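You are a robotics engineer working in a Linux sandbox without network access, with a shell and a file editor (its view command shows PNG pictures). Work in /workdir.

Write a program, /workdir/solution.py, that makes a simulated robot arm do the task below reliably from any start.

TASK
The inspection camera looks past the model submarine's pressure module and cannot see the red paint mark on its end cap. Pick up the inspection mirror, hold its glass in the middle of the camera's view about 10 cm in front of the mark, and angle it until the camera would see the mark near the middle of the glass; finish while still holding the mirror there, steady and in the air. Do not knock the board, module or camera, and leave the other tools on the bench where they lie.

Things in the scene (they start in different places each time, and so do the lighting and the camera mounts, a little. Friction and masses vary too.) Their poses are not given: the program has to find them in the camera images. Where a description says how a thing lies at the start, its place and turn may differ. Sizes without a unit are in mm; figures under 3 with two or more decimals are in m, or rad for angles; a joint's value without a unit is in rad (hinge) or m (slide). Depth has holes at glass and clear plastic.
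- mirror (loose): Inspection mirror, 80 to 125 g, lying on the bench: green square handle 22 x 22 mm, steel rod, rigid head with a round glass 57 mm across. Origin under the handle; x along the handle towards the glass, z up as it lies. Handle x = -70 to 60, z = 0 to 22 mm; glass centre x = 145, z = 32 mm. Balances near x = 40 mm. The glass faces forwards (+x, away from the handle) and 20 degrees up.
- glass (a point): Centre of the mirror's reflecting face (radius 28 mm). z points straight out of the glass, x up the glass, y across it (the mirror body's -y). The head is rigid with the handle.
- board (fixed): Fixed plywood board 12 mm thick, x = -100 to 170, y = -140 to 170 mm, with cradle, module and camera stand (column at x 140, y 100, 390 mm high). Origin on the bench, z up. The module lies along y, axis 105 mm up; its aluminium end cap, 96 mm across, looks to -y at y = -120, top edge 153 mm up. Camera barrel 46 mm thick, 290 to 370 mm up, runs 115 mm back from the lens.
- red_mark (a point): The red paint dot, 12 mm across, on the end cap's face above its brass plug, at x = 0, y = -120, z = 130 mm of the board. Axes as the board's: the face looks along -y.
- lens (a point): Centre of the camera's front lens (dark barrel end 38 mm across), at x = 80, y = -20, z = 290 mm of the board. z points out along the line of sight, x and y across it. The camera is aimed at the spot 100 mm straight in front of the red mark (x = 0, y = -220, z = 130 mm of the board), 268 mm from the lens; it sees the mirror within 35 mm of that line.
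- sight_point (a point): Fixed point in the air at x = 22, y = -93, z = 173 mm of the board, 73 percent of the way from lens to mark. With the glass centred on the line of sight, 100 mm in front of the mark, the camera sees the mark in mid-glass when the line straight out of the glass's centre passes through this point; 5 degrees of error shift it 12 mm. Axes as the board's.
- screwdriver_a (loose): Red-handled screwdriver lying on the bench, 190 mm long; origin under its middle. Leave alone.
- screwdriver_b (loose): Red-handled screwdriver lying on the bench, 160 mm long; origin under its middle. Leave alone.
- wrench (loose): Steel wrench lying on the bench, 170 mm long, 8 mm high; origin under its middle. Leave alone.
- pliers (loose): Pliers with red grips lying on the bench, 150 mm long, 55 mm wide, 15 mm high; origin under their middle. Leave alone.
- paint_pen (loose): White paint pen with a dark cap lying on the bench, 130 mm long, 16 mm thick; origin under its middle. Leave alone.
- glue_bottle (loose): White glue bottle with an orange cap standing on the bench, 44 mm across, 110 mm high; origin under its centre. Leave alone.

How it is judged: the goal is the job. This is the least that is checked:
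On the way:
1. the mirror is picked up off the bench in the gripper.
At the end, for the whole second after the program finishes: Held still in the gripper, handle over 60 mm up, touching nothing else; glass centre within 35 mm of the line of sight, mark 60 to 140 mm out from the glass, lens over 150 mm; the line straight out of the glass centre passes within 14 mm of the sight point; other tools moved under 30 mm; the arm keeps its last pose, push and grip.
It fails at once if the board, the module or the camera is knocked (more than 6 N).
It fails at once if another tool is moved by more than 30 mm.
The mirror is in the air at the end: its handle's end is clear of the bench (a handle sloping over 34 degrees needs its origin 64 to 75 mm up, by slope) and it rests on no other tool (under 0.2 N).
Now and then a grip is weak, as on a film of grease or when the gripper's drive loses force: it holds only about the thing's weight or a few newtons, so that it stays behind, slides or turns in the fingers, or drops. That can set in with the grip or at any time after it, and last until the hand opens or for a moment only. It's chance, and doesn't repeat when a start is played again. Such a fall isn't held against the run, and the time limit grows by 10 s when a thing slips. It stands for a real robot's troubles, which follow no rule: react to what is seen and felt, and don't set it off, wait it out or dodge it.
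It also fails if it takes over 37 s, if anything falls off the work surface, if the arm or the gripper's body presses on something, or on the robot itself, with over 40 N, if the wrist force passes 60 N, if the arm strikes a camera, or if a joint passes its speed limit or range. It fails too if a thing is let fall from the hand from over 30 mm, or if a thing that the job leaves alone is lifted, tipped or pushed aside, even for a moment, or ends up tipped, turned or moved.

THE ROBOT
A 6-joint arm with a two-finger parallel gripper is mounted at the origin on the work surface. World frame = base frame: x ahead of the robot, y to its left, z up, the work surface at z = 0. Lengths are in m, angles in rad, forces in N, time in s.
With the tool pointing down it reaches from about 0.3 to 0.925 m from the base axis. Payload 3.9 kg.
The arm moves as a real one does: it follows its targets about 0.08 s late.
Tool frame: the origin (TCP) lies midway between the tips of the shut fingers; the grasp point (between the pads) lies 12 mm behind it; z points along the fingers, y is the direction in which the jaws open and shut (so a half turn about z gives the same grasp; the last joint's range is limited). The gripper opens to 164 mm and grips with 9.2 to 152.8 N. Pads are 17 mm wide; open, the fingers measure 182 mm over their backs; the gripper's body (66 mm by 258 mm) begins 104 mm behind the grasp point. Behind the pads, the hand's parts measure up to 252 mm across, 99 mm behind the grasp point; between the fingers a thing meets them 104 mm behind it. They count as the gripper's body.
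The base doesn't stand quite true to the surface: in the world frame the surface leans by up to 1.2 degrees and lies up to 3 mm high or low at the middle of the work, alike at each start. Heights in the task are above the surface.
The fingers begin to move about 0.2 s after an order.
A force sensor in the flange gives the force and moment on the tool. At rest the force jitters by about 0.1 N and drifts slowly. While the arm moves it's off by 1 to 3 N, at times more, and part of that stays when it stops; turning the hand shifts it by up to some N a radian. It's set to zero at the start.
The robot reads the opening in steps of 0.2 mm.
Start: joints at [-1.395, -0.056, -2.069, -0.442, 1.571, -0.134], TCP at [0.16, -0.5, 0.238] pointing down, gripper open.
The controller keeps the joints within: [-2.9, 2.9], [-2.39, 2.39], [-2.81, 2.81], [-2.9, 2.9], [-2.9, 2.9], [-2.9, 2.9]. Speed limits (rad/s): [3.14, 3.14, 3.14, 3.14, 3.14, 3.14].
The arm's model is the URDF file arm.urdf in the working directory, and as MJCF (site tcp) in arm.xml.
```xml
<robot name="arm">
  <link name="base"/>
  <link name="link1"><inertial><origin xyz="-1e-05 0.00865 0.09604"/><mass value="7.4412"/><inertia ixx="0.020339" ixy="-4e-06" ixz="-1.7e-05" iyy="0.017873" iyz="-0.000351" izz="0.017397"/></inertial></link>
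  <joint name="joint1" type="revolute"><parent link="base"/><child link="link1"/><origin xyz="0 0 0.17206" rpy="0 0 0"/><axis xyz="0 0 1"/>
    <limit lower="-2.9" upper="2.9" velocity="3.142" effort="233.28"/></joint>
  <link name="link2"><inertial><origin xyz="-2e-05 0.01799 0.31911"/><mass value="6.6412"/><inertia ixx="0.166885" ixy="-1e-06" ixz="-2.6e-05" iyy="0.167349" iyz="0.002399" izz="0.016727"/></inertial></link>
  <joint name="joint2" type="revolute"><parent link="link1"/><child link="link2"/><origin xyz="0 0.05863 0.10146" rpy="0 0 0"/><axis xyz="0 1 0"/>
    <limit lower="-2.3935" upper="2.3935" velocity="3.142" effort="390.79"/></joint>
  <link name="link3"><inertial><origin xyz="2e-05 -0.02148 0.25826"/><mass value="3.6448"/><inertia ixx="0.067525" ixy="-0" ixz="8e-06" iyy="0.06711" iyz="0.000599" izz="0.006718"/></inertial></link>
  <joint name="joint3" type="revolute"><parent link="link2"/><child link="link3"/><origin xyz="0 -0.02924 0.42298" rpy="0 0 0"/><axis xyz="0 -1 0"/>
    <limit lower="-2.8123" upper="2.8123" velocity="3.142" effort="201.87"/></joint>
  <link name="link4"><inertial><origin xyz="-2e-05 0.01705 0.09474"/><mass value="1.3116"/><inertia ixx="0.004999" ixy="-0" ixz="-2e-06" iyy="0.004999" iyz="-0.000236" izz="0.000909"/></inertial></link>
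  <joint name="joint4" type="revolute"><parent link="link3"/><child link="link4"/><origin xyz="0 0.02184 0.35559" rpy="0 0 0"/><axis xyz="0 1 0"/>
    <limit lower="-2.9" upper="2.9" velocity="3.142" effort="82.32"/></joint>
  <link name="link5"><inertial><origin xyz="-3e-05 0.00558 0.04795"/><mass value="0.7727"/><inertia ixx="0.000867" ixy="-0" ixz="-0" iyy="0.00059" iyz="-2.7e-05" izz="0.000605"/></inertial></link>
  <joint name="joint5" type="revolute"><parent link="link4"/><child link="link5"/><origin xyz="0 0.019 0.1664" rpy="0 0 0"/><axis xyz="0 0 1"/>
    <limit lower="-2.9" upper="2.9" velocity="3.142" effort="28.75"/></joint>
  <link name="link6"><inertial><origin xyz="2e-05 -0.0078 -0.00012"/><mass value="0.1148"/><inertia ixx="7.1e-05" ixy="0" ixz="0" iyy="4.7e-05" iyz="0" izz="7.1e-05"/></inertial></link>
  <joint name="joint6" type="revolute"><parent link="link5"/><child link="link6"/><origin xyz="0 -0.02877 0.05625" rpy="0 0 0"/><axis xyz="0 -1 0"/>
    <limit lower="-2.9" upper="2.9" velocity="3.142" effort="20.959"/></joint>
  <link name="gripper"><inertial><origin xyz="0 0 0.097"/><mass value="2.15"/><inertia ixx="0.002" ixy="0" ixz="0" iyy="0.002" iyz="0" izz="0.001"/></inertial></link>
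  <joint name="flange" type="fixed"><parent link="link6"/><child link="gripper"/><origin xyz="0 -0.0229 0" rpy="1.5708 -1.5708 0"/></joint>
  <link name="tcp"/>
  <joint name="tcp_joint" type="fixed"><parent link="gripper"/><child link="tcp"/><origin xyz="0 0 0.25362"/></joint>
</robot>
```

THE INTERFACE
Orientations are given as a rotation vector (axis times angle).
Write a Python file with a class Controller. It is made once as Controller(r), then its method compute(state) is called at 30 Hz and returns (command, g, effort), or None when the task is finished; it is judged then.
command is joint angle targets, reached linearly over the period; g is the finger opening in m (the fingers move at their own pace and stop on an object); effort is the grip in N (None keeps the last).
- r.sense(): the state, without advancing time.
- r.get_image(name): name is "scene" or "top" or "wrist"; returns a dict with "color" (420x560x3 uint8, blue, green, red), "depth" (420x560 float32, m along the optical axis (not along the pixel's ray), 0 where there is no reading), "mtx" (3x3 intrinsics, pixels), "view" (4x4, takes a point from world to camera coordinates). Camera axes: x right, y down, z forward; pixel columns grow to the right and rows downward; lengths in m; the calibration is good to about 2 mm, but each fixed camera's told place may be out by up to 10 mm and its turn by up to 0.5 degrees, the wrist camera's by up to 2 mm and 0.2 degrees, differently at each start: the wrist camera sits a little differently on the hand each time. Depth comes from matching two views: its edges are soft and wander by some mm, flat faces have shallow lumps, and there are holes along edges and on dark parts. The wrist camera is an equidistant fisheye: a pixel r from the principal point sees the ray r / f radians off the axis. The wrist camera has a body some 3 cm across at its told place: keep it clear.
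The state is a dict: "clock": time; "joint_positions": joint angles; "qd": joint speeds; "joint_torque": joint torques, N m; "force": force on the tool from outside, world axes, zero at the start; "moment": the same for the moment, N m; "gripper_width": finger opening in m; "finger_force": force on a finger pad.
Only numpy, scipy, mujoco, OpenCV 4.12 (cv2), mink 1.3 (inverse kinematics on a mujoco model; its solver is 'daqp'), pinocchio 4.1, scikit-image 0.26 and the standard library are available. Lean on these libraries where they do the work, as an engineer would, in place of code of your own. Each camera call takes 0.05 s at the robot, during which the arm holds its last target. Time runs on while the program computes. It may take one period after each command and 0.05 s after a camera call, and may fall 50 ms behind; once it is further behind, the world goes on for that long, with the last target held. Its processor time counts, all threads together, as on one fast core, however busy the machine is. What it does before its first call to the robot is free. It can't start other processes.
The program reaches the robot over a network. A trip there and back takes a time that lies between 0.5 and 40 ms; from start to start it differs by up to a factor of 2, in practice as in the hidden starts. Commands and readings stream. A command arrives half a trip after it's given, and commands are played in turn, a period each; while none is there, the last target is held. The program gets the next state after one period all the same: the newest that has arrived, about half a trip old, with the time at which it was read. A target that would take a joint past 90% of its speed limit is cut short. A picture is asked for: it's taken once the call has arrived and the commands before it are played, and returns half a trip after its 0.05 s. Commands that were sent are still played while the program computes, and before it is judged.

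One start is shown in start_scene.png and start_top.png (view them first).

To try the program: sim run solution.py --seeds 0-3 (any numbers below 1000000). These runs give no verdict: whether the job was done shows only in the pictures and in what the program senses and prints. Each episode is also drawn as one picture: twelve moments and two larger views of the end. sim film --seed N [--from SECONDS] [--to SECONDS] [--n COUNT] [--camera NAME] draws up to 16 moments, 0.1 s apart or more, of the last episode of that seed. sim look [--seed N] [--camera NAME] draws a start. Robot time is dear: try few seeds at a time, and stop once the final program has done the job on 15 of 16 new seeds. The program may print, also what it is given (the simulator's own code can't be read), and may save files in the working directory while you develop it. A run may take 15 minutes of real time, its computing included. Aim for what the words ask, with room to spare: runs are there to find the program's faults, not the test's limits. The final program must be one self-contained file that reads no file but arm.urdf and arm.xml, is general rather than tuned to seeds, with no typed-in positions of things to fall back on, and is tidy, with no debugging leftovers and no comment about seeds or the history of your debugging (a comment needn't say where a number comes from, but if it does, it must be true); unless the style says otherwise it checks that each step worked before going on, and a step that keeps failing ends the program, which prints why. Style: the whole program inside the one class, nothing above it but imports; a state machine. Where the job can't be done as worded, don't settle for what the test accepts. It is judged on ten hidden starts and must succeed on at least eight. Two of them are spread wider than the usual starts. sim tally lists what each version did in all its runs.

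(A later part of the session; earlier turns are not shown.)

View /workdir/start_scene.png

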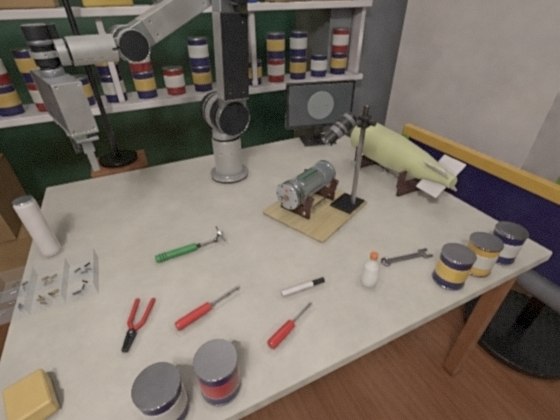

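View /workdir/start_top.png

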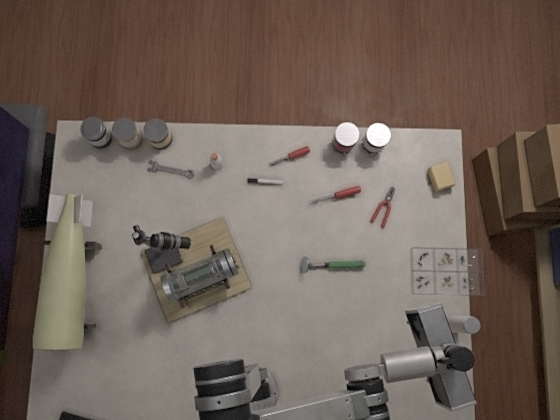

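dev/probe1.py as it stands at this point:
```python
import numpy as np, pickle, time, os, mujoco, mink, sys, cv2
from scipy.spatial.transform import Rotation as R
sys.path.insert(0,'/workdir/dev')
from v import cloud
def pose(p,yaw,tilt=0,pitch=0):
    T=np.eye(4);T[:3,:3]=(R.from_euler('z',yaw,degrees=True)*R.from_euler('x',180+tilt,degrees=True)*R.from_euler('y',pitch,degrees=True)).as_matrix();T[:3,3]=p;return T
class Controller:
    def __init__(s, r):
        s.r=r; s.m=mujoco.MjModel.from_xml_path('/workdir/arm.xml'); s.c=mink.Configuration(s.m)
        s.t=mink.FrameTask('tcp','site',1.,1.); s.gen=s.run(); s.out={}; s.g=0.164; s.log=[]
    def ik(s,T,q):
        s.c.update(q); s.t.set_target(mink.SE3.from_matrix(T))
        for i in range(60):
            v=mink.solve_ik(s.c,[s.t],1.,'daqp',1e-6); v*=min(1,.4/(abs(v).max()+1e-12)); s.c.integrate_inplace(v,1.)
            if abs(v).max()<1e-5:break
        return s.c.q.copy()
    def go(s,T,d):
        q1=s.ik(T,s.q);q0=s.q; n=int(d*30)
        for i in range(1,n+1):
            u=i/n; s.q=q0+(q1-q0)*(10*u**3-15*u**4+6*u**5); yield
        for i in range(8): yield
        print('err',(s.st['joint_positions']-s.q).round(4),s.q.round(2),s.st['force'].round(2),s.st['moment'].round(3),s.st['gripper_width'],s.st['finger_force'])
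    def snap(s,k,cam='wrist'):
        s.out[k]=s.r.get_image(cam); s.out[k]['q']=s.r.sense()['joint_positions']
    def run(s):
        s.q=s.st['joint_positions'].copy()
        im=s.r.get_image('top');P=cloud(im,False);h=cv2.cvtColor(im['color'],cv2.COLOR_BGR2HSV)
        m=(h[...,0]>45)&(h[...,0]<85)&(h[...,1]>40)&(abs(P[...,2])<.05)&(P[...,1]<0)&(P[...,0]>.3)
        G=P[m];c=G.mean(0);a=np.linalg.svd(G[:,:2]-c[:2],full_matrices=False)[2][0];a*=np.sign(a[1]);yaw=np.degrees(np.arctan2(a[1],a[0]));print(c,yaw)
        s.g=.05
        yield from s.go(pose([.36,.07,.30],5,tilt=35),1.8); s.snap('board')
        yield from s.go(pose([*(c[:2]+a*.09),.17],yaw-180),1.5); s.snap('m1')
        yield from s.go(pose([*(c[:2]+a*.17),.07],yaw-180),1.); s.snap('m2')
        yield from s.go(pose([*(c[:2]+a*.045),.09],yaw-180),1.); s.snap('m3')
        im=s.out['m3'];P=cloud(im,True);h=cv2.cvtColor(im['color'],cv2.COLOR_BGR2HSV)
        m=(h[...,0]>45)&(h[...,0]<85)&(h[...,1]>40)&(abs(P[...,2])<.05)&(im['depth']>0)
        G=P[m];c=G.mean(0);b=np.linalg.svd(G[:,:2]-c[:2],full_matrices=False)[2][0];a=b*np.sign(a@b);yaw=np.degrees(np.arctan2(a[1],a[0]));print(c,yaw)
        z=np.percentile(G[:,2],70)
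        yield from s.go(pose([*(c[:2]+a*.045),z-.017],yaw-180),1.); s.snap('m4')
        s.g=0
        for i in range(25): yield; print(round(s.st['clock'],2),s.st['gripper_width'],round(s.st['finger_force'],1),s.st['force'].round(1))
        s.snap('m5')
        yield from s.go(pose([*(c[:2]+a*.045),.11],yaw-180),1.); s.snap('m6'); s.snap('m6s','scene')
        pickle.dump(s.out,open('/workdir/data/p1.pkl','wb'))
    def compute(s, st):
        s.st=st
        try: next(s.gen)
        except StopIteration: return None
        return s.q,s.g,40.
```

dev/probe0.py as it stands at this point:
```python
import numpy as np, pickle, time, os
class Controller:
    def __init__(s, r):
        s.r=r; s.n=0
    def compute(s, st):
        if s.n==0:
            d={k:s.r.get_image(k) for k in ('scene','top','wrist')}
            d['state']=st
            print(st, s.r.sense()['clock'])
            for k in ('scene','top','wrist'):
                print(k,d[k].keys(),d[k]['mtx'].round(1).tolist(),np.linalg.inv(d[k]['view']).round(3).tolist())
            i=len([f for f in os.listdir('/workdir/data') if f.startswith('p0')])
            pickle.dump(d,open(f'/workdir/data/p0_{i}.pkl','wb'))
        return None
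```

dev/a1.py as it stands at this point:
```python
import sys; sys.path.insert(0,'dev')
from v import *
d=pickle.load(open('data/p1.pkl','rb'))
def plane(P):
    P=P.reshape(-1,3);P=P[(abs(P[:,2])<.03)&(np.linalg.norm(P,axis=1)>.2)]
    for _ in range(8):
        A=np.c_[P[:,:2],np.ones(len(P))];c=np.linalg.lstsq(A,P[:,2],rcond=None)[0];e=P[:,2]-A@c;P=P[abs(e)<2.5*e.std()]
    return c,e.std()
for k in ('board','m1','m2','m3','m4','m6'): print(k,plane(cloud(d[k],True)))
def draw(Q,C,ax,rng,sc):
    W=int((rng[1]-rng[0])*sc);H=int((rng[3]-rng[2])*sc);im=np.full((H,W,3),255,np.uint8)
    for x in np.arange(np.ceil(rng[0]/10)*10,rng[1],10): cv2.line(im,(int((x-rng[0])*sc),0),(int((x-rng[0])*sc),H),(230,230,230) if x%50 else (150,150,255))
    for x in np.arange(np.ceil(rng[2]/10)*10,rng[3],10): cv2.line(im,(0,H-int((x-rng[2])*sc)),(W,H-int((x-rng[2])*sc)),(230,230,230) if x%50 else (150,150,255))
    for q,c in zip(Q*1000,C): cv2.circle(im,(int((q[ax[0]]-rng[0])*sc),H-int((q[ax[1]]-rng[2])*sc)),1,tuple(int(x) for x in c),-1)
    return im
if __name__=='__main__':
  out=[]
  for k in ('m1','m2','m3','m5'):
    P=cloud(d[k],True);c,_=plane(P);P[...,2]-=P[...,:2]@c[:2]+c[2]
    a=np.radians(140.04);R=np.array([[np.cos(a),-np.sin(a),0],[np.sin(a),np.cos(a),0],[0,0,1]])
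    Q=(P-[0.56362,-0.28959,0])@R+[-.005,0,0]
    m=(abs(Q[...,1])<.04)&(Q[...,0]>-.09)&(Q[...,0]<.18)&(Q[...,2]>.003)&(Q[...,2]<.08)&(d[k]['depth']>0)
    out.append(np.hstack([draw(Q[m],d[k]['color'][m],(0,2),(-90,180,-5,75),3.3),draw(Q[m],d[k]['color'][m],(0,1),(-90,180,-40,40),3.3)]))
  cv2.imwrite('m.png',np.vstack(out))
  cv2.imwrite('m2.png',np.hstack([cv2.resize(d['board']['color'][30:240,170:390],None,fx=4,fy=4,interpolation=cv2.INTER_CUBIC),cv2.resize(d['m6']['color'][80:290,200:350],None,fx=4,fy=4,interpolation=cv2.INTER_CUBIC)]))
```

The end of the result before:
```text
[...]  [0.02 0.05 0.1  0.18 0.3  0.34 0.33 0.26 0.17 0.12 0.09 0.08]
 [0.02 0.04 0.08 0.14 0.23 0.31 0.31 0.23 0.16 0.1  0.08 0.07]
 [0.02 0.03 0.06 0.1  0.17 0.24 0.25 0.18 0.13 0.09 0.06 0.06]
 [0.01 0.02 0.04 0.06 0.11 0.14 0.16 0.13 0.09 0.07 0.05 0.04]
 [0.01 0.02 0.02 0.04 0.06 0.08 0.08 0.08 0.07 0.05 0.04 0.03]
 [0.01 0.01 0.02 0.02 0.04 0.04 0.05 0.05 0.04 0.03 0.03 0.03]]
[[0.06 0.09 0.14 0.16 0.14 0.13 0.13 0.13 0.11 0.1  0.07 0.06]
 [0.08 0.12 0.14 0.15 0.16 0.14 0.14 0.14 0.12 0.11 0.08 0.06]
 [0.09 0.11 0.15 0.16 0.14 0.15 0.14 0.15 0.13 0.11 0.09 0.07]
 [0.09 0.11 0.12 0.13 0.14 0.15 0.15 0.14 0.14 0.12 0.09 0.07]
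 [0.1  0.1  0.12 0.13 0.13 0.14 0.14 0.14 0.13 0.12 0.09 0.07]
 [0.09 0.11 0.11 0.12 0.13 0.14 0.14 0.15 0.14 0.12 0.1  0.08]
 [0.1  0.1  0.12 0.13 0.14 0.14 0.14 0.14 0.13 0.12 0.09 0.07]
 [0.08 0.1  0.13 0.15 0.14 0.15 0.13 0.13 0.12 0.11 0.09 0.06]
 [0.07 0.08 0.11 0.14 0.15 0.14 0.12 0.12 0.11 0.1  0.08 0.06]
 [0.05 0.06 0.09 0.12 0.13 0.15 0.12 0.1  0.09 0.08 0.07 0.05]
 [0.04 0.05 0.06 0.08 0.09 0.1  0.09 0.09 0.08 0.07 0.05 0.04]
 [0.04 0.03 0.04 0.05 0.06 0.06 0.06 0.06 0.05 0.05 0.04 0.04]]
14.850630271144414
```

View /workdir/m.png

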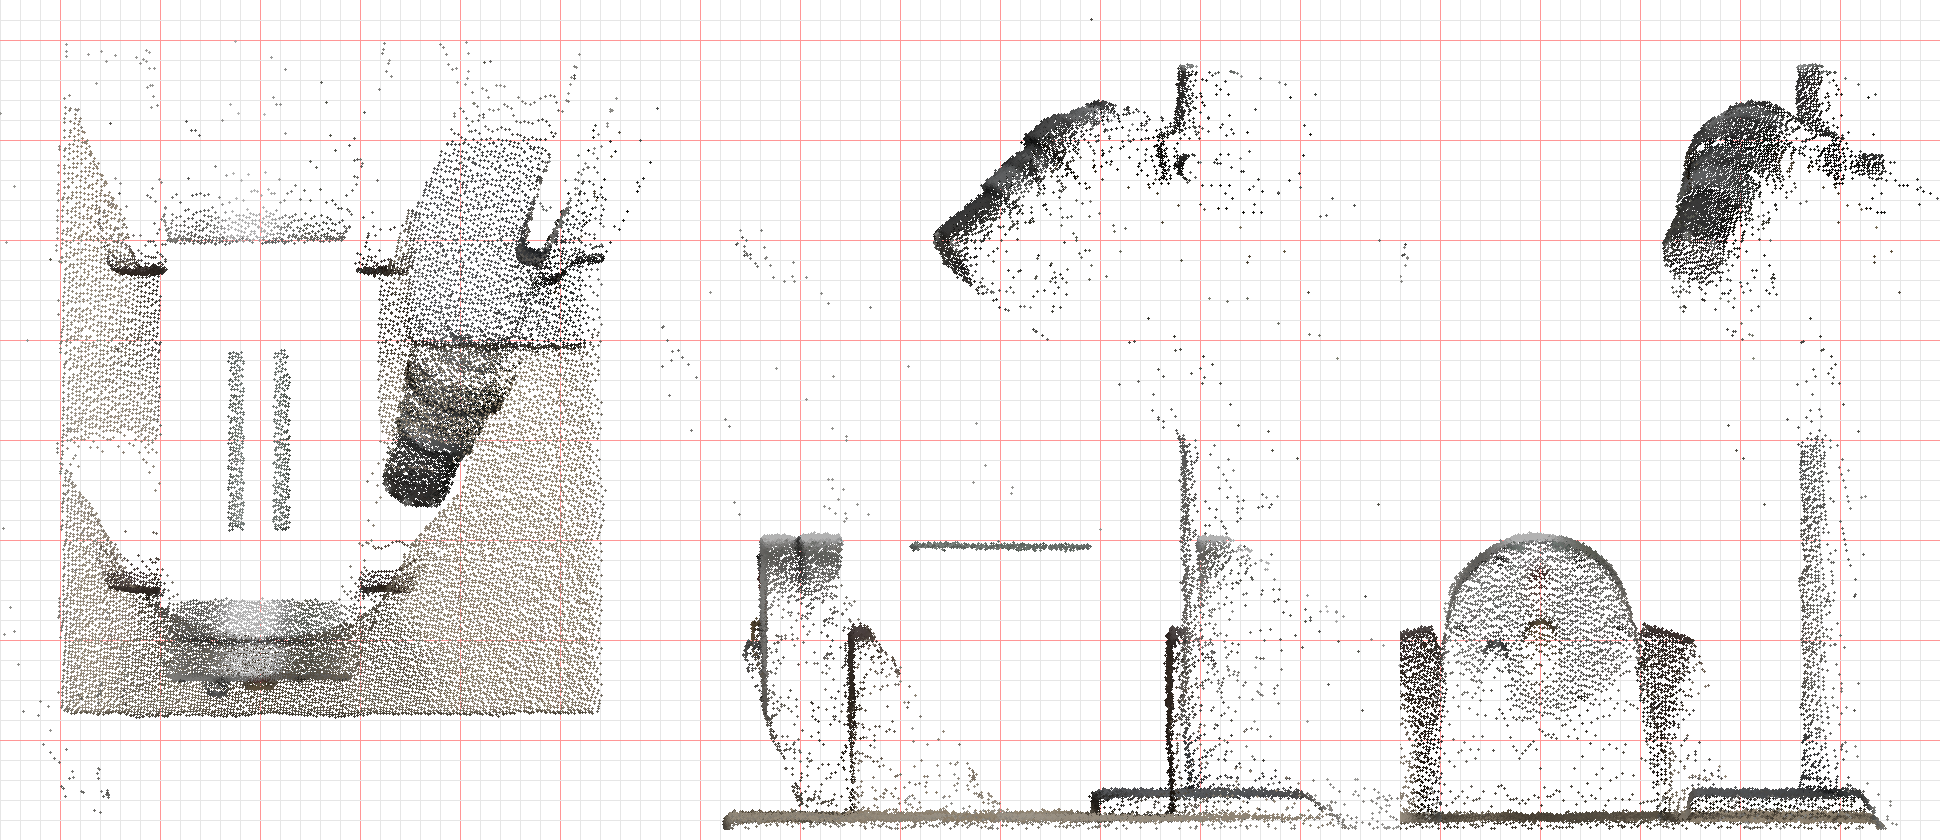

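```bash
cd /workdir; cat > solution.py <<'E'
import itertools
from collections import Counter, deque
from pathlib import Path
from types import SimpleNamespace

import cv2
import mink
import mujoco
import numpy as np
from scipy.spatial.transform import Rotation, Slerp


class Controller:
    """Picks up the inspection mirror and holds it so that the inspection camera sees the red mark.

    A state machine. A state is a method that runs once the arm has played its queued motion and
    come to rest; it checks the step before, may queue the next motion and returns the next state.
    While the arm moves, a guard may cut the motion short and name another state.

    The fixed cameras give rough places only; whatever has to be exact comes from the wrist camera.
    Poses are 4x4 matrices, in the world frame unless said otherwise. Boxes are (low, high) corners.
    """

    PERIOD = 1 / 30
    MAX_TRIES = 4
    TIME_LIMIT = 37.0
    SLIP_ALLOWANCE = 10.0
    REGRASP_TIME = 11.0

    # Board frame.
    PLYWOOD = np.array([[-0.100, -0.140], [0.170, 0.170]])
    MARK = np.array([0.0, -0.120, 0.130])
    LENS = np.array([0.080, -0.020, 0.290])
    AIM_SPOT = np.array([0.0, -0.220, 0.130])
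    SIGHT_POINT = np.array([0.022, -0.093, 0.173])
    TO_LENS = (LENS - AIM_SPOT) / np.linalg.norm(LENS - AIM_SPOT)

    # Mirror frame.
    HANDLE_ENDS = (-0.070, 0.060)
    HANDLE_SIZE = 0.022
    HANDLE_CENTRE = np.array([-0.005, 0.0, 0.011])
    GLASS = np.array([0.145, 0.0, 0.032])
    GLASS_TILT = np.radians(20)
    GLASS_NORMAL = np.array([np.cos(GLASS_TILT), 0.0, np.sin(GLASS_TILT)])
    BALANCE_X = 0.040
    MIRROR_BOXES = np.array([[[-0.070, -0.011, 0.0], [0.135, 0.011, 0.022]],
                             [[0.128, -0.032, 0.002], [0.158, 0.032, 0.063]]])

    # Tool frame: fingertips at OPENING, upper fingers, body, wrist camera.
    OPENING = 0.042
    HAND_BOXES = np.array([[[-0.010, -0.031, -0.035], [0.010, 0.031, 0.0]],
                           [[-0.018, -0.050, -0.111], [0.018, 0.050, -0.035]],
                           [[-0.035, -0.130, -0.260], [0.035, 0.130, -0.110]],
                           [[0.035, -0.020, -0.260], [0.105, 0.035, -0.210]]])
    WRIST_RADIUS = 0.07
    GRIP_FORCE = 60.0
    GRIP_DEPTH = 0.018
    TEST_LIFT = 0.028
    TALL = 0.08

    def __init__(self, r):
        cv2.setNumThreads(1)
        self.robot = r
        model = mujoco.MjModel.from_xml_path(str(Path(__file__).with_name("arm.xml")))
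        self.arm = mink.Configuration(model)
        self.tcp_task = mink.FrameTask("tcp", "site", position_cost=1.0, orientation_cost=1.0)
        self.joint_limit = model.jnt_range[:, 1] - 0.05
        self.rays = {}

        self.state = self.survey
        self.tries = Counter()
        self.sensed = None
        self.queue = deque()
        self.guard = None
        self.command = None
        self.previous_command = None
        self.opening = self.OPENING
        self.waited = 0
        self.rest_force = None
        self.deadline = self.TIME_LIMIT

        self.home = None
        self.camera_in_tool = None
        self.bench = None
        self.board = None
        self.mirror = None
        self.grasp = None
        self.gripped_as = None  # Mirror in the tool frame when the fingers closed.
        self.held_as = None  # Mirror in the tool frame as last seen.
        self.goal = None
        self.tall_things = np.empty((0, 3))
        self.obstacles = np.empty((0, 3))

    def compute(self, state):
        self.sensed = state
        if self.command is None:
            self.home = np.array(state["joint_positions"])
            self.command = self.previous_command = self.home
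        if self.guard is not None and (interruption := self.guard()) is not None:
            self.guard = None
            self.state = interruption
        while not self.queue and self.at_rest():
            self.guard = None
            self.rest_force = np.array(state["force"])
            self.state = self.state()
            if self.state is None:
                return None
        self.previous_command = self.command
        if self.queue:
            self.command = self.queue.popleft()
            self.waited = 0
        else:
            self.waited += 1
        return self.command, self.opening, self.GRIP_FORCE

    # ------------------------------------------------------------------ states

    def survey(self):
        """Rough places of the board and the mirror, and of everything tall."""
        wrist = self.look("wrist")
        self.camera_in_tool = np.linalg.inv(self.tool()) @ wrist.pose
        self.bench = self.fit_bench(wrist)
        top = self.look("top")
        self.board = self.rough_board(top)
        if self.board is None:
            return self.retry(self.survey, "the board is not seen from above")
        self.mirror = self.rough_mirror([top, self.look("scene")])
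        below_hand = top.height < self.height(self.tool()[:3, 3]) - 0.04
        self.tall_things = self.solid_points(top, (top.height > self.TALL) & below_hand)
        self.obstacles = self.tall_things
        return self.view_board

    def view_board(self):
        """Takes the wrist camera to where it sees the end cap's face, the plywood and the stand."""
        tilt = np.radians(38 + 4 * self.tries["view_board"])
        for sideways in (0.04, 0.07, 0.10, 0.0):
            turn = Rotation.from_euler("x", np.pi + tilt).as_matrix()
            camera = self.MARK + [sideways, 0, 0] - 0.39 * turn[:, 2]
            tool = self.board @ self.pose(turn, camera - turn @ self.camera_in_tool[:3, 3])
            if self.travel(tool):
                return self.locate_board
        return self.give_up("no reachable place to look at the end cap from")

    def locate_board(self):
        view = self.look("wrist")
        self.bench = self.fit_bench(view)
        board = self.fit_board(view)
        if board is None:
            return self.retry(self.view_board, "the red mark and the board are not recognised")
        self.board = board
        stand = self.solid_points(view, view.height > self.TALL)
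        self.tall_things = self.obstacles = np.vstack([self.tall_things, stand])
        return self.find_mirror if self.mirror is None else self.view_mirror

    def find_mirror(self):
        """Searches for a mirror whose place is not known."""
        self.mirror = self.rough_mirror([self.look(name) for name in ("top", "scene", "wrist")])
        self.obstacles = self.tall_things
        if self.mirror is not None:
            return self.view_mirror
        self.travel(self.tool(self.home))
        return self.retry(self.find_mirror, "the mirror is not seen")

    def view_mirror(self):
        """Takes the wrist camera above the middle of the mirror."""
        middle = self.apply(self.mirror, [0.05, 0, 0])
        for height, side in itertools.product((0.42, 0.50, 0.62), (-1, 1)):
            turn = self.frame(side * self.mirror[:3, 0], -self.bench[:3, 2], keep="z")
            camera = middle + (height - self.height(middle)) * self.bench[:3, 2]
            if self.travel(self.pose(turn, camera - turn @ self.camera_in_tool[:3, 3])):
                return self.locate_mirror
        return self.give_up("no reachable place to look at the mirror from")

    def locate_mirror(self):
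        view = self.look("wrist")
        self.bench = self.fit_bench(view)
        handle = self.fit_handle(view)
        if handle is None:
            return self.retry(self.find_mirror, "the wrist camera does not see the handle")
        mirror = self.fit_head(view, handle)
        if mirror is None:
            other_way = self.frame(-self.mirror[:3, 0], self.bench[:3, 2])
            self.mirror = self.mirror_about(other_way, handle[:3, 3])
            return self.retry(self.view_mirror, "the mirror's head is not seen")
        self.mirror = mirror
        around = self.solid_points(view, view.height > 0.004)
        self.obstacles = np.vstack([self.tall_things, around[~self.is_mirror(around)]])
        return self.approach

    def approach(self):
        self.grasp = self.plan_grasp()
        if self.grasp is None or not self.travel(self.grasp @ self.pose(at=[0, 0, -0.06])):
            return self.retry(self.view_mirror, "no free way to grasp the handle")
        return self.descend

    def descend(self):
        self.move_straight(self.grasp, speed=0.08)
        self.guard = lambda: self.on_contact(10.0, self.bumped)
        return self.close_fingers

    def bumped(self):
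        return self.retry(self.withdraw, "the fingers met something on the way down")

    def close_fingers(self):
        self.opening = 0.0
        self.pause(1.0)
        self.guard = lambda: self.on_fingers(self.sensed["finger_force"] > 0.9 * self.GRIP_FORCE)
        return self.lift

    def lift(self):
        """Checks the grip and lifts the mirror just off the bench."""
        self.gripped_as = self.held_as = self.fit_in_hand() if self.has_handle() else None
        if self.held_as is None:
            return self.retry(self.release, "the fingers did not close on the handle")
        self.move_straight(self.raised(self.tool(self.command), self.TEST_LIFT), speed=0.06)
        self.guard = self.on_grip_trouble
        return self.carry

    def carry(self):
        if (recovery := self.check_grip()) is not None:
            return recovery
        self.goal = self.plan_goal()
        if self.goal is None or not self.travel(self.goal @ np.linalg.inv(self.held_as), loaded=True):
            self.tries["carry"] += 1
            print("no free way to bring the mirror before the mark")
            return self.put_back if self.tries["carry"] < 2 else None
        self.guard = self.on_grip_trouble
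        return self.aim

    def aim(self):
        """Corrects for where the mirror sits in the fingers; ends once it is on target and still."""
        before = self.held_as
        if (recovery := self.check_grip()) is not None:
            return recovery
        self.tries["aim"] += 1
        off_spot, off_sight = self.aim_error(self.tool() @ self.held_as)
        shift, turn = self.difference(before, self.held_as)
        on_target = max(off_spot, off_sight) < 0.004
        if on_target and shift < 0.002 and turn < np.radians(0.7) and self.tries["aim"] > 1:
            print(f"holding the mirror: glass {1e3 * off_spot:.1f} mm from its place, "
                  f"its axis {1e3 * off_sight:.1f} mm from the sight point")
            return None
        if self.tries["aim"] > 2 * self.MAX_TRIES:
            return self.give_up("the mirror does not settle on target")
        if max(off_spot, off_sight) > 0.002:
            self.move_straight(self.goal @ np.linalg.inv(self.held_as), speed=0.04)
        else:
            self.pause(0.4)
        self.guard = self.on_grip_trouble
        return self.aim

    def grip_failed(self):
        """A mirror that is gone is sought again; one that slipped is put back and gripped afresh."""
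        self.deadline = self.TIME_LIMIT + self.SLIP_ALLOWANCE
        self.tries["aim"] = 0
        if not self.has_handle():
            return self.retry(self.release, "the mirror is no longer in the fingers")
        if (seen := self.fit_in_hand()) is not None:
            self.held_as = seen
        return self.retry(self.put_back, "the grip is weak or the mirror moved in it")

    def put_back(self):
        """Takes the mirror above where it lay, as level as the hand can make it."""
        level = self.mirror @ np.linalg.inv(self.held_as)
        pitch = Rotation.from_matrix(self.grasp[:3, :3].T @ level[:3, :3]).as_rotvec()[1]
        for most in np.radians([35, 20, 0]):
            tool = self.grasp @ self.pose(Rotation.from_euler("y", np.clip(pitch, -most, most)).as_matrix())
            tool = self.raised(tool, max(0.0, 0.003 - self.lowest(tool, self.HAND_BOXES)))
            joints = self.solve(tool)
            if joints is not None and self.clearance(joints) > 0:
                break
        self.grasp = tool
        hanging = -self.lowest(tool @ self.held_as, self.MIRROR_BOXES)
        above = self.raised(tool, max(hanging, 0.0) + self.TEST_LIFT)
        if np.linalg.norm((self.tool() - tool)[:2, 3]) > 0.01:
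            if not self.travel(above, loaded=True):
                return self.give_up("no free way to put the mirror back")
            self.guard = self.on_drop
        return self.set_down

    def set_down(self):
        self.move_straight(self.grasp, speed=0.04)
        self.guard = lambda: self.on_contact(6.0, self.release)
        return self.release

    def release(self):
        self.opening = self.OPENING
        self.pause(1.0)
        self.guard = lambda: self.on_fingers(self.sensed["gripper_width"] > self.OPENING - 0.002)
        return self.withdraw

    def withdraw(self):
        tool = self.tool(self.command)
        self.move_straight(self.raised(tool, max(0.03, 0.17 - self.height(tool[:3, 3]))), speed=0.2)
        return self.find_mirror

    def retry(self, state, reason):
        """Goes on to the state unless it has been fallen back on too often."""
        self.tries[state.__name__] += 1
        if self.tries[state.__name__] > self.MAX_TRIES:
            return self.give_up(reason)
        print(f"{self.sensed['clock']:.1f} s: {reason}")
        return state

    @staticmethod
    def give_up(reason):
        print(f"giving up: {reason}")

    # ------------------------------------------------------------------ guards and checks

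    def at_rest(self):
        error = np.abs(self.sensed["joint_positions"] - self.command).max()
        return (error < 0.001 and np.abs(self.sensed["qd"]).max() < 0.015) or self.waited > 15

    def has_handle(self):
        return abs(self.sensed["gripper_width"] - self.HANDLE_SIZE) < 0.004

    def grip_is_firm(self):
        return self.has_handle() and self.sensed["finger_force"] > 0.5 * self.GRIP_FORCE

    def on_contact(self, limit, state):
        if (self.sensed["force"] - self.rest_force)[2] > limit:
            self.queue.clear()
            self.command = np.array(self.sensed["joint_positions"])
            return state
        return None

    def on_fingers(self, arrived):
        if arrived:
            self.queue.clear()
            self.pause(0.1)
            return self.state
        return None

    def on_grip_trouble(self):
        return None if self.grip_is_firm() else self.brake(self.grip_failed)

    def on_drop(self):
        return None if self.has_handle() else self.brake(self.release)

    def check_grip(self):
        """Looks at the held mirror. Returns the state to recover by, or None to carry on."""
        seen = self.fit_in_hand() if self.grip_is_firm() else None
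        if seen is None:
            return self.grip_failed
        self.held_as = seen
        shift, turn = self.difference(self.gripped_as, seen)
        slipped = shift > 0.004 or turn > np.radians(2.5)
        time_to_regrasp = self.sensed["clock"] + self.REGRASP_TIME < self.TIME_LIMIT + self.SLIP_ALLOWANCE
        return self.grip_failed if slipped and time_to_regrasp else None

    def difference(self, first, second):
        """Slide at the balance point and turn between two poses of the mirror."""
        point = [self.BALANCE_X, 0, self.HANDLE_SIZE / 2]
        return (np.linalg.norm(self.apply(first, point) - self.apply(second, point)),
                Rotation.from_matrix(first[:3, :3].T @ second[:3, :3]).magnitude())

    def aim_error(self, mirror):
        """Distance of the glass from its planned place, and of its axis from the sight point."""
        glass = self.apply(mirror, self.GLASS)
        to_sight = self.apply(self.board, self.SIGHT_POINT) - glass
        return (np.linalg.norm(glass - self.apply(self.goal, self.GLASS)),
                np.linalg.norm(np.cross(to_sight, mirror[:3, :3] @ self.GLASS_NORMAL)))

    # ------------------------------------------------------------------ planning

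    def plan_grasp(self):
        """A tool pose across the handle, upright and at the balance point if there is room.

        The wrist camera is best over the handle's tail, where it sees most of the held handle.
        """
        axis = self.mirror[:3, 0]
        sides = ((-1, (0.0, -0.015, 0.01, -0.03, -0.05, -0.075)), (1, (-0.03, -0.015, -0.05)))
        options = [(side, offset, pitch) for side, offsets in sides
                   for offset in offsets for pitch in (0, 15, -15, 30, -30)]
        options.sort(key=lambda o: 3 * o[0] + abs(o[1]) / 0.03 + abs(o[2]) / 15)
        best, most_room = None, 0.001
        for side, offset, pitch in options:
            turn = self.frame(side * axis, -self.bench[:3, 2])
            centre = self.apply(self.mirror, [self.BALANCE_X + offset, 0, self.HANDLE_SIZE / 2])
            tool = (self.pose(turn, centre) @ self.pose(Rotation.from_euler("y", pitch, degrees=True).as_matrix())
                    @ self.pose(at=[0, 0, self.GRIP_DEPTH - self.HANDLE_SIZE / 2]))
            tool = self.raised(tool, max(0.0, 0.003 - self.lowest(tool, self.HAND_BOXES)))
            joints = self.solve(tool)
            if joints is None:
                continue
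            room = self.clearance(joints)
            if room > 0.008:
                return tool
            if room > most_room:
                best, most_room = tool, room
        return best

    def plan_goal(self):
        """The mirror's pose before the mark.

        The roll about the glass's axis is free, and the most upright hand is taken. The glass goes
        further up the line of sight only if the handle would otherwise hang too low.
        """
        glass_frame = self.pose(self.frame(self.GLASS_NORMAL, [0, 0, 1]), self.GLASS)
        options = []
        for advance, roll in itertools.product((0.0, 0.012, 0.024), range(-180, 180, 10)):
            centre = self.AIM_SPOT + advance * self.TO_LENS
            turn = (self.frame(self.SIGHT_POINT - centre, [0, 0, 1])
                    @ Rotation.from_euler("x", roll, degrees=True).as_matrix())
            mirror = self.board @ self.pose(turn, centre) @ np.linalg.inv(glass_frame)
            tool = mirror @ np.linalg.inv(self.held_as)
            if self.lowest(mirror, self.MIRROR_BOXES) > 0.03 and self.height(mirror[:3, 3]) > 0.075:
                options.append((np.arccos(-tool[2, 2]) + 20 * advance, mirror, tool))
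        for _, mirror, tool in sorted(options, key=lambda option: option[0])[:30]:
            joints = self.solve(tool)
            if (joints is not None and self.lowest(tool, self.HAND_BOXES) > 0.03
                    and self.clearance(joints, loaded=True) > 0.008):
                return mirror
        return None

    def travel(self, goal, loaded=False):
        """Queues the lowest free route to a tool pose; a load is raised before it is carried."""
        last = self.solve(goal)
        if last is None:
            return False
        start = self.tool(self.command)
        margin = min(0.025, 0.8 * self.clearance(self.command, loaded), 0.8 * self.clearance(last, loaded))
        if self.clearance(last, loaded) <= 0:
            return False
        for extra in ([] if loaded else [None]) + [0.0, 0.03, 0.06, 0.10, 0.15, 0.22]:
            route = [self.command]
            if extra is not None:
                level = max(start[2, 3], goal[2, 3]) + extra
                route += [self.solve(self.raised(end, level - end[2, 3])) for end in (start, goal)]
            route.append(last)
            if any(joints is None for joints in route):
                continue
            legs = [(a, b) for a, b in itertools.pairwise(route) if np.abs(b - a).max() > 0.003]
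            if all(self.clearance(joints, loaded) >= margin for a, b in legs
                   for joints in np.linspace(a, b, 2 + int(np.abs(b - a).max() / 0.06))[1:]):
                for a, b in legs:
                    duration = 0.45 + np.abs(b - a).max() * (1.4 if loaded else 0.9)
                    self.queue.extend(a + share * (b - a) for share in self.ease(duration))
                self.queue.append(last)
                return True
        return False

    def clearance(self, joints, loaded=False):
        """Distance from the wrist, the hand and its load to the nearest obstacle."""
        tool = self.tool(joints)
        wrist = [self.arm.data.body(name).xpos for name in ("link4", "link5", "link6")]
        near = self.obstacles[np.linalg.norm(self.obstacles - tool[:3, 3], axis=1) < 0.45]
        gaps = [self.box_distance(near, tool, self.HAND_BOXES)]
        gaps += [np.linalg.norm(near - centre, axis=1) - self.WRIST_RADIUS for centre in wrist]
        if loaded:
            gaps.append(self.box_distance(near, tool @ self.held_as, self.MIRROR_BOXES))
        return np.concatenate(gaps).min(initial=1.0)

    # ------------------------------------------------------------------ motion

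    def tool(self, joints=None):
        self.arm.update(self.sensed["joint_positions"] if joints is None else joints)
        return self.arm.get_transform_frame_to_world("tcp", "site").as_matrix()

    def solve(self, tool, guess=None):
        """Joint angles for a tool pose, elbow up as at the start; None if out of reach."""
        if guess is None:
            bearing = np.arctan2(tool[1, 3], tool[0, 3])
            twist = (bearing - np.arctan2(tool[1, 0], tool[0, 0]) + np.pi) % (2 * np.pi) - np.pi
            guess = np.r_[bearing, self.home[1:5], twist]
        self.arm.update(guess)
        self.tcp_task.set_target(mink.SE3.from_matrix(tool))
        for _ in range(25):
            if np.abs(self.tcp_task.compute_error(self.arm)).max() < 2e-5:
                return self.arm.q if np.all(np.abs(self.arm.q) < self.joint_limit) else None
            step = mink.solve_ik(self.arm, [self.tcp_task], 1.0, "daqp", damping=1e-6, limits=[])
            self.arm.integrate_inplace(step / max(1.0, np.abs(step).max() / 0.4), 1.0)
        return None

    def move_straight(self, goal, speed):
        """Queues a straight move of the tool, as far as it is within reach."""
        start = self.tool(self.command)
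        turns = Rotation.from_matrix([start[:3, :3], goal[:3, :3]])
        line = goal[:3, 3] - start[:3, 3]
        duration = max(0.5, np.linalg.norm(line) / speed, (turns[0].inv() * turns[1]).magnitude() / 0.6)
        shares = self.ease(duration)
        joints = self.command
        for share, turn in zip(shares, Slerp([0, 1], turns)(shares).as_matrix()):
            joints = self.solve(self.pose(turn, start[:3, 3] + share * line), joints)
            if joints is None:
                break
            self.queue.append(joints)

    def brake(self, state):
        """Replaces the queued motion by a short, smooth stop."""
        step = self.command - self.previous_command
        self.queue = deque(self.command + share * step for share in np.cumsum(np.linspace(1, 0, 7)[1:]))
        return state

    def pause(self, duration):
        self.queue.extend([self.command] * round(duration / self.PERIOD))

    def ease(self, duration):
        """Minimum-jerk shares of the way, one for each period."""
        t = np.linspace(0, 1, int(duration / self.PERIOD) + 2)[1:]
        return np.minimum(t ** 3 * (10 - 15 * t + 6 * t ** 2), 1.0)

    # ------------------------------------------------------------------ vision

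    def look(self, name):
        """A picture with a world point, a height above the bench and a greenness for each pixel."""
        image = self.robot.get_image(name)
        depth, matrix = image["depth"], image["mtx"]
        if name not in self.rays:
            rows, columns = np.indices(depth.shape)
            xy = (np.dstack([columns, rows]) - matrix[:2, 2]) / np.diag(matrix)[:2]
            if name == "wrist":
                angle = np.linalg.norm(xy, axis=2, keepdims=True) + 1e-9
                xy *= np.tan(angle) / angle
            self.rays[name] = np.dstack([xy, np.ones(depth.shape)])
        pose = np.linalg.inv(image["view"])
        blue, green, red = cv2.split(image["color"].astype(np.float32))
        view = SimpleNamespace(name=name, depth=depth, matrix=matrix, pose=pose, valid=depth > 0,
                               points=self.apply(pose, self.rays[name] * depth[..., None]),
                               green=(green - np.maximum(red, blue)) / (green + 10),
                               red=(red - np.maximum(green, blue)) / (red + 10))
        view.bench = self.fit_bench(view)
        view.height = (view.points - view.bench[:3, 3]) @ view.bench[:3, 2]
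        return view

    @classmethod
    def fit_bench(cls, view):
        """The bench as this camera sees it, as a frame with z up."""
        points = view.points[::4, ::4][view.valid[::4, ::4]]
        points = points[(np.abs(points[:, 2]) < 0.045) & (np.linalg.norm(points, axis=1) < 0.95)]
        terms = np.c_[points[:, :2], np.ones(len(points))]
        inliers = np.ones(len(points), bool)
        for _ in range(8):
            plane = np.linalg.lstsq(terms[inliers], points[inliers, 2], rcond=None)[0]
            error = np.abs(points[:, 2] - terms @ plane)
            inliers = error < 3 * np.median(error[inliers])
        return cls.pose(cls.frame([1, 0, 0], [-plane[0], -plane[1], 1], keep="z"), [0, 0, plane[2]])

    def solid_points(self, view, mask):
        """Thinned world points under a mask, less the hand and the smear along depth edges."""
        spread = cv2.morphologyEx(view.depth, cv2.MORPH_GRADIENT, np.ones((3, 3), np.uint8))
        mask = mask & view.valid & (spread < 0.04 * view.depth)
        points = view.points[mask]
        points[:, 2] += view.height[mask] - self.height(points)
        reach = np.linalg.norm(points[:, :2], axis=1)
        points = points[(reach > 0.2) & (reach < 1.1) & (points[:, 2] < 0.45)]
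        points = points[self.box_distance(points, self.tool(), self.HAND_BOXES) > 0.03]
        cells = np.floor(points / 0.005).astype(np.int64) @ [1 << 40, 1 << 20, 1]
        return points[np.unique(cells, return_index=True)[1]]

    def is_mirror(self, points):
        """Which points belong to the lying mirror or to the smear between it and the bench."""
        drops = [self.box_distance(points + lift * self.bench[:3, 2], self.mirror, self.MIRROR_BOXES)
                 for lift in (0.0, 0.015, 0.03, 0.045)]
        return np.min(drops, axis=0) < 0.007

    def rough_board(self, view):
        """Slides and turns the heights expected of barrel, end caps and plywood over a height map."""
        cell, size = 0.01, 240
        points = np.c_[view.points[view.valid][:, :2], view.height[view.valid]]
        points = points[np.linalg.norm(points[:, :2], axis=1) < 1.0]
        heights = np.full((size, size), -1.0)
        np.maximum.at(heights, tuple(np.rint(points[:, :2] / cell + size / 2).astype(int).T), points[:, 2])
        barrel = [self.LENS + back * self.TO_LENS + [0, 0, 0.028] for back in np.linspace(0.01, 0.09, 7)]
        caps = [[x, y, 0.15] for x in (-0.02, 0.0, 0.02) for y in (-0.11, -0.09, 0.11)]
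        plywood = [[x, y, 0.012] for x, y in ((0.08, -0.12), (0.13, -0.12), (0.14, -0.06), (0.15, 0.0),
                                              (-0.085, -0.12), (-0.085, 0.0), (-0.085, 0.14), (0.0, -0.15))]
        template = np.array(barrel + caps + plywood)
        anchor = barrel[3]
        places = np.argwhere(np.abs(heights - anchor[2]) < 0.03)
        if len(places) == 0:
            return None
        best, board = 0.65, None
        for turn in Rotation.from_euler("z", np.arange(0, 360, 3)[:, None], degrees=True).as_matrix():
            offsets = np.rint((template - anchor) @ turn.T / cell).astype(int)[:, :2]
            found = heights[tuple(np.clip(places[:, None] + offsets, 0, size - 1).T)].T
            scores = np.clip(1 - ((found - template[:, 2]) / 0.04) ** 2, 0, 1).mean(axis=1)
            if scores.max() > best:
                best = scores.max()
                origin = (places[scores.argmax()] - size / 2) * cell - (turn @ anchor)[:2]
                board = self.bench @ self.pose(turn, [*origin, 0])
        return board

    def fit_board(self, view):
        """The board from the red mark's place and the turn at which the plywood's outline fits."""
        expected = self.apply(self.board, self.MARK)
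        near = (view.valid & (np.abs(view.height - self.MARK[2]) < 0.012)
                & (np.linalg.norm(view.points - expected, axis=2) < 0.06))
        redness = cv2.GaussianBlur(view.red, (3, 3), 0) * near
        if redness.max() < 0.15:
            return None
        labels = cv2.connectedComponents((redness > 0.7 * redness.max()).astype(np.uint8))[1]
        ray = view.points[labels == labels.flat[redness.argmax()]].mean(axis=0) - view.pose[:3, 3]
        reach = (self.MARK[2] - self.height(view.pose[:3, 3])) / (ray @ self.bench[:3, 2])
        mark = view.pose[:3, 3] + reach * ray

        around = view.valid & (np.linalg.norm(view.points - mark, axis=2) < 0.40)
        low = around & (view.height < 0.017)
        points, is_wood = view.points[low][::5], view.height[low][::5] > 0.006
        scores, boards = [], []
        for angle in np.radians(np.arange(-15, 15.1, 0.25)):
            heading = self.board[:3, :3] @ [np.cos(angle), np.sin(angle), 0]
            turn = self.frame(heading, self.bench[:3, 2], keep="z")
            boards.append(self.pose(turn, mark - turn @ self.MARK))
            xy = self.apply(np.linalg.inv(boards[-1]), points)[:, :2]
            inside = np.all((xy > self.PLYWOOD[0]) & (xy < self.PLYWOOD[1]), axis=1)
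            scores.append((np.sum(inside & is_wood) - np.sum(inside & ~is_wood)) / max(1, is_wood.sum()))
        board = boards[np.argmax(scores)]
        at_lens = np.linalg.norm(view.points[around] - self.apply(board, self.LENS), axis=1) < 0.025
        return board if max(scores) > 0.5 and at_lens.sum() > 30 else None

    def green_blob(self, view):
        """Points of the largest low, green patch that is not the module's circuit board."""
        mask = view.valid & (view.green > 0.09) & (np.abs(view.height - 0.03) < 0.045)
        mask &= np.linalg.norm(view.points, axis=2) < 1.0
        joined = cv2.morphologyEx(mask.astype(np.uint8), cv2.MORPH_CLOSE, np.ones((5, 5), np.uint8))
        labels = cv2.connectedComponents(joined)[1]
        if mask.sum() < 25:
            return None
        return view.points[mask & (labels == np.bincount(labels[mask]).argmax())]

    def rough_mirror(self, views):
        """The mirror from the view that shows most of the handle; the head is the higher end."""
        best, mirror = 0.06, None
        for view in views:
            points = self.green_blob(view)
            if points is None:
                continue
            centre = points.mean(axis=0)
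            axis = np.r_[np.linalg.svd((points - centre)[:, :2], full_matrices=False)[2][0], 0]
            length = np.ptp(np.percentile(points @ axis, [1, 99]))
            if not best < length < 0.16:
                continue
            best = length + 0.015
            low = view.valid & (view.height < 0.075)
            ends = [np.linalg.norm((view.points[low] - centre - way * 0.145 * axis)[:, :2], axis=1) < 0.035
                    for way in (1, -1)]
            front, back = (np.percentile(np.r_[view.height[low][end], 0], 97) for end in ends)
            centre[2] += self.HANDLE_SIZE / 2 - self.height(centre)
            mirror = self.mirror_about(self.frame(axis if front > back else -axis, self.bench[:3, 2]), centre)
        return mirror

    def fit_top_face(self, points, up):
        """A frame on the handle's axis (z out of its upper face) and that face's extent along x."""
        face = points
        for band in (0.008, 0.004, 0.0025, 0.0025):
            if len(face) < 80:
                return None
            centre = np.median(face, axis=0)
            turn = self.frame(np.linalg.svd(face - face.mean(axis=0), full_matrices=False)[2][0], up)
            rise = (points - centre) @ turn[:, 2]
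            face = points[np.abs(rise - np.median(rise)) < band]
        local = (face - centre) @ turn
        low, high = np.percentile(local, [0.5, 99.5], axis=0)
        middle = [(low[0] + high[0]) / 2, (low[1] + high[1]) / 2, np.median(local[:, 2]) - self.HANDLE_SIZE / 2]
        rounded_edges = 0.005
        return self.pose(turn, centre + turn @ middle), high[0] - low[0] + rounded_edges

    def fit_handle(self, view):
        """A frame at the centre of the lying handle, if all of it is seen."""
        points = self.green_blob(view)
        fit = None if points is None else self.fit_top_face(points, self.bench[:3, 2])
        if fit is None or abs(fit[1] - np.ptp(self.HANDLE_ENDS)) > 0.012:
            return None
        return fit[0]

    def fit_head(self, view, handle):
        """The mirror, by which end of the handle and which face up put the head where it is seen."""
        up_glass = np.cross(self.GLASS_NORMAL, [0, 1, 0])
        head = [self.GLASS + radius * (np.cos(angle) * up_glass + [0, np.sin(angle), 0])
                for radius in (0.014, 0.021, 0.027) for angle in np.linspace(0, 2 * np.pi, 24, endpoint=False)]
        seen = view.points[view.valid & (view.height > 0.006)]
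        seen = seen[np.abs(np.linalg.norm(seen - handle[:3, 3], axis=1) - 0.15) < 0.04]
        best, mirror = 0.3, None
        for yaw, roll in itertools.product((0, 180), (0, 90, 180, 270)):
            turn = handle[:3, :3] @ Rotation.from_euler("ZX", [yaw, roll], degrees=True).as_matrix()
            candidate = self.mirror_about(turn, handle[:3, 3])
            points = self.apply(candidate, head)
            if self.height(points).min() < -0.006 or len(seen) == 0:
                continue
            met = np.linalg.norm(points[:, None] - seen, axis=2).min(axis=1) < 0.006
            score = met.mean() - self.seen_through(view, points).mean()
            if score > best:
                best, mirror = score, candidate
        return mirror

    def seen_through(self, view, points):
        """Which points the wrist camera sees to be empty air."""
        local = self.apply(np.linalg.inv(view.pose), points)
        pixels = cv2.fisheye.projectPoints(local[None], np.zeros(3), np.zeros(3), view.matrix, np.zeros(4))[0]
        nearest = cv2.erode(view.depth, np.ones((5, 5), np.uint8))
        depth = cv2.remap(nearest, pixels.astype(np.float32), None, cv2.INTER_NEAREST)[0]
        return depth > local[:, 2] + 0.008

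    def fit_in_hand(self):
        """The mirror in the tool frame. The pads fix its roll and side; the picture gives the rest."""
        view = self.look("wrist")
        points = self.apply(np.linalg.inv(self.tool()), view.points[view.valid & (view.green > 0.09)])
        points = points[(np.abs(points[:, 1]) < 0.006) & (np.linalg.norm(points, axis=1) < 0.15)]
        fit = self.fit_top_face(points * [1, 0, 1], [0, 0, -1])
        if fit is None or fit[1] < 0.035:
            return None
        face, length = fit
        planned = (np.linalg.inv(self.grasp) @ self.mirror)[:3, :3]
        outward = face[:3, 0] * np.sign(face[0, 0])
        centre = face[:3, 3] + outward * (length - np.ptp(self.HANDLE_ENDS)) / 2
        correction = Rotation.align_vectors(outward * np.sign(planned[0, 0]), planned[:, 0])[0]
        return self.mirror_about(correction.as_matrix() @ planned, centre)

    # ------------------------------------------------------------------ geometry

    @staticmethod
    def pose(turn=np.eye(3), at=(0, 0, 0)):
        pose = np.eye(4)
        pose[:3, :3], pose[:3, 3] = turn, at
        return pose

    @staticmethod
    def apply(pose, points):
        return np.asarray(points) @ pose[:3, :3].T + pose[:3, 3]

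    @staticmethod
    def frame(x, z, keep="x"):
        """The rotation with these x and z axes; the one to keep is exact, the other made square to it."""
        y = np.cross(z, x)
        axes = np.column_stack([x, y, np.cross(x, y)] if keep == "x" else [np.cross(y, z), y, z])
        return axes / np.linalg.norm(axes, axis=0)

    @classmethod
    def box_distance(cls, points, pose, boxes):
        local = (points - pose[:3, 3]) @ pose[:3, :3]
        return np.min([np.linalg.norm(local - np.clip(local, low, high), axis=1) for low, high in boxes], axis=0)

    def mirror_about(self, turn, handle_centre):
        return self.pose(turn, handle_centre - turn @ self.HANDLE_CENTRE)

    def height(self, points):
        return (points - self.bench[:3, 3]) @ self.bench[:3, 2]

    def lowest(self, pose, boxes):
        corners = [corner for box in boxes for corner in itertools.product(*box.T)]
        return self.height(self.apply(pose, corners)).min()

    def raised(self, pose, distance):
        return self.pose(pose[:3, :3], pose[:3, 3] + distance * self.bench[:3, 2])
E
cat > dev/off.py <<'E'
import sys,pickle,time; sys.path[:0]=['/workdir','/workdir/dev']
import numpy as np, solution
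np.set_printoptions(precision=4,suppress=True)
from scipy.spatial.transform import Rotation as R
def show(T): return None if T is None else ((T[:3,3]*1000).round(1).tolist(),R.from_matrix(T[:3,:3]).as_euler('ZYX',degrees=True).round(2).tolist())
class Rb:
    def get_image(s,k): return s.d[k]
if __name__=='__main__':
  r=Rb();c=solution.Controller(r)
  for i in (1,0):
    r.d=pickle.load(open(f'data/p0_{i}.pkl','rb'));c.sensed=r.d['state'];c.home=c.command=c.sensed['joint_positions']
    t=time.time();print(c.survey().__name__,time.time()-t,show(c.board),show(c.mirror),len(c.obstacles))
  t=time.time();print(c.view_board().__name__,time.time()-t,len(c.queue),c.queue[-1])
  d=pickle.load(open('data/p1.pkl','rb'))
  def at(k): r.d={'wrist':d[k]};c.sensed['joint_positions']=c.command=d[k]['q'];c.queue.clear()
  at('board');t=time.time();print(c.locate_board().__name__,time.time()-t,show(c.board),len(c.obstacles))
  t=time.time();print(c.view_mirror().__name__,time.time()-t,len(c.queue),c.queue[-1])
  at('m1');t=time.time();print(c.locate_mirror().__name__,time.time()-t,show(c.mirror),len(c.obstacles))
  t=time.time();print(c.approach().__name__,time.time()-t,len(c.queue),show(c.grasp),c.clearance(c.solve(c.grasp)))
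  for k in ('m5','m6'):
    at(k);t=time.time();c.held_as=c.fit_in_hand();print(show(c.held_as),time.time()-t,show(c.tool()@c.held_as))
  t=time.time();c.goal=c.plan_goal();print(show(c.goal),time.time()-t,c.aim_error(c.goal),c.travel(c.goal@np.linalg.inv(c.held_as),True),len(c.queue),time.time()-t)
E
python dev/off.py
```

```text
view_board 0.1502087116241455 ([521.0, 243.6, 6.1], [42.0, -0.66, 0.36]) ([458.5, -381.4, -2.0], [108.86, 0.0, -0.47]) 6239
view_board 0.09522318840026855 ([389.0, 248.0, 8.9], [8.99, -0.48, 0.67]) ([562.5, -285.1, 3.2], [139.57, 0.0, -0.8]) 6238
locate_board 0.005484104156494141 38 [-0.5284 -0.2742 -2.0685  0.2402  2.0804 -0.8112]
view_mirror 0.11936092376708984 ([386.2, 249.1, 9.1], [15.74, -0.61, 0.7]) 11313
locate_mirror 0.010706424713134766 38 [-0.5472 -0.0315 -2.2062 -0.6022  1.5869  0.1584]
approach 0.048797607421875 ([559.8, -285.1, 2.0], [139.72, -0.16, -0.88]) 12730
descend 0.009235382080078125 23 ([529.3, -259.3, 6.1], [-40.28, 0.16, -179.12]) 0.11953044547489182
([38.7, -0.0, 5.2], [180.0, 0.27, 180.0]) 0.012269020080566406 ([558.8, -285.6, 1.9], [140.04, -0.27, 0.0])
([38.3, -0.0, 5.3], [180.0, 0.22, 180.0]) 0.011862993240356445 ([558.3, -285.2, 104.4], [140.04, -0.25, 0.01])
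([460.3, -109.2, 106.3], [95.91, 0.76, -0.48]) 0.010296106338500977 (np.float64(0.0), np.float64(2.7318452618149036e-17)) True 73 0.03328084945678711
```

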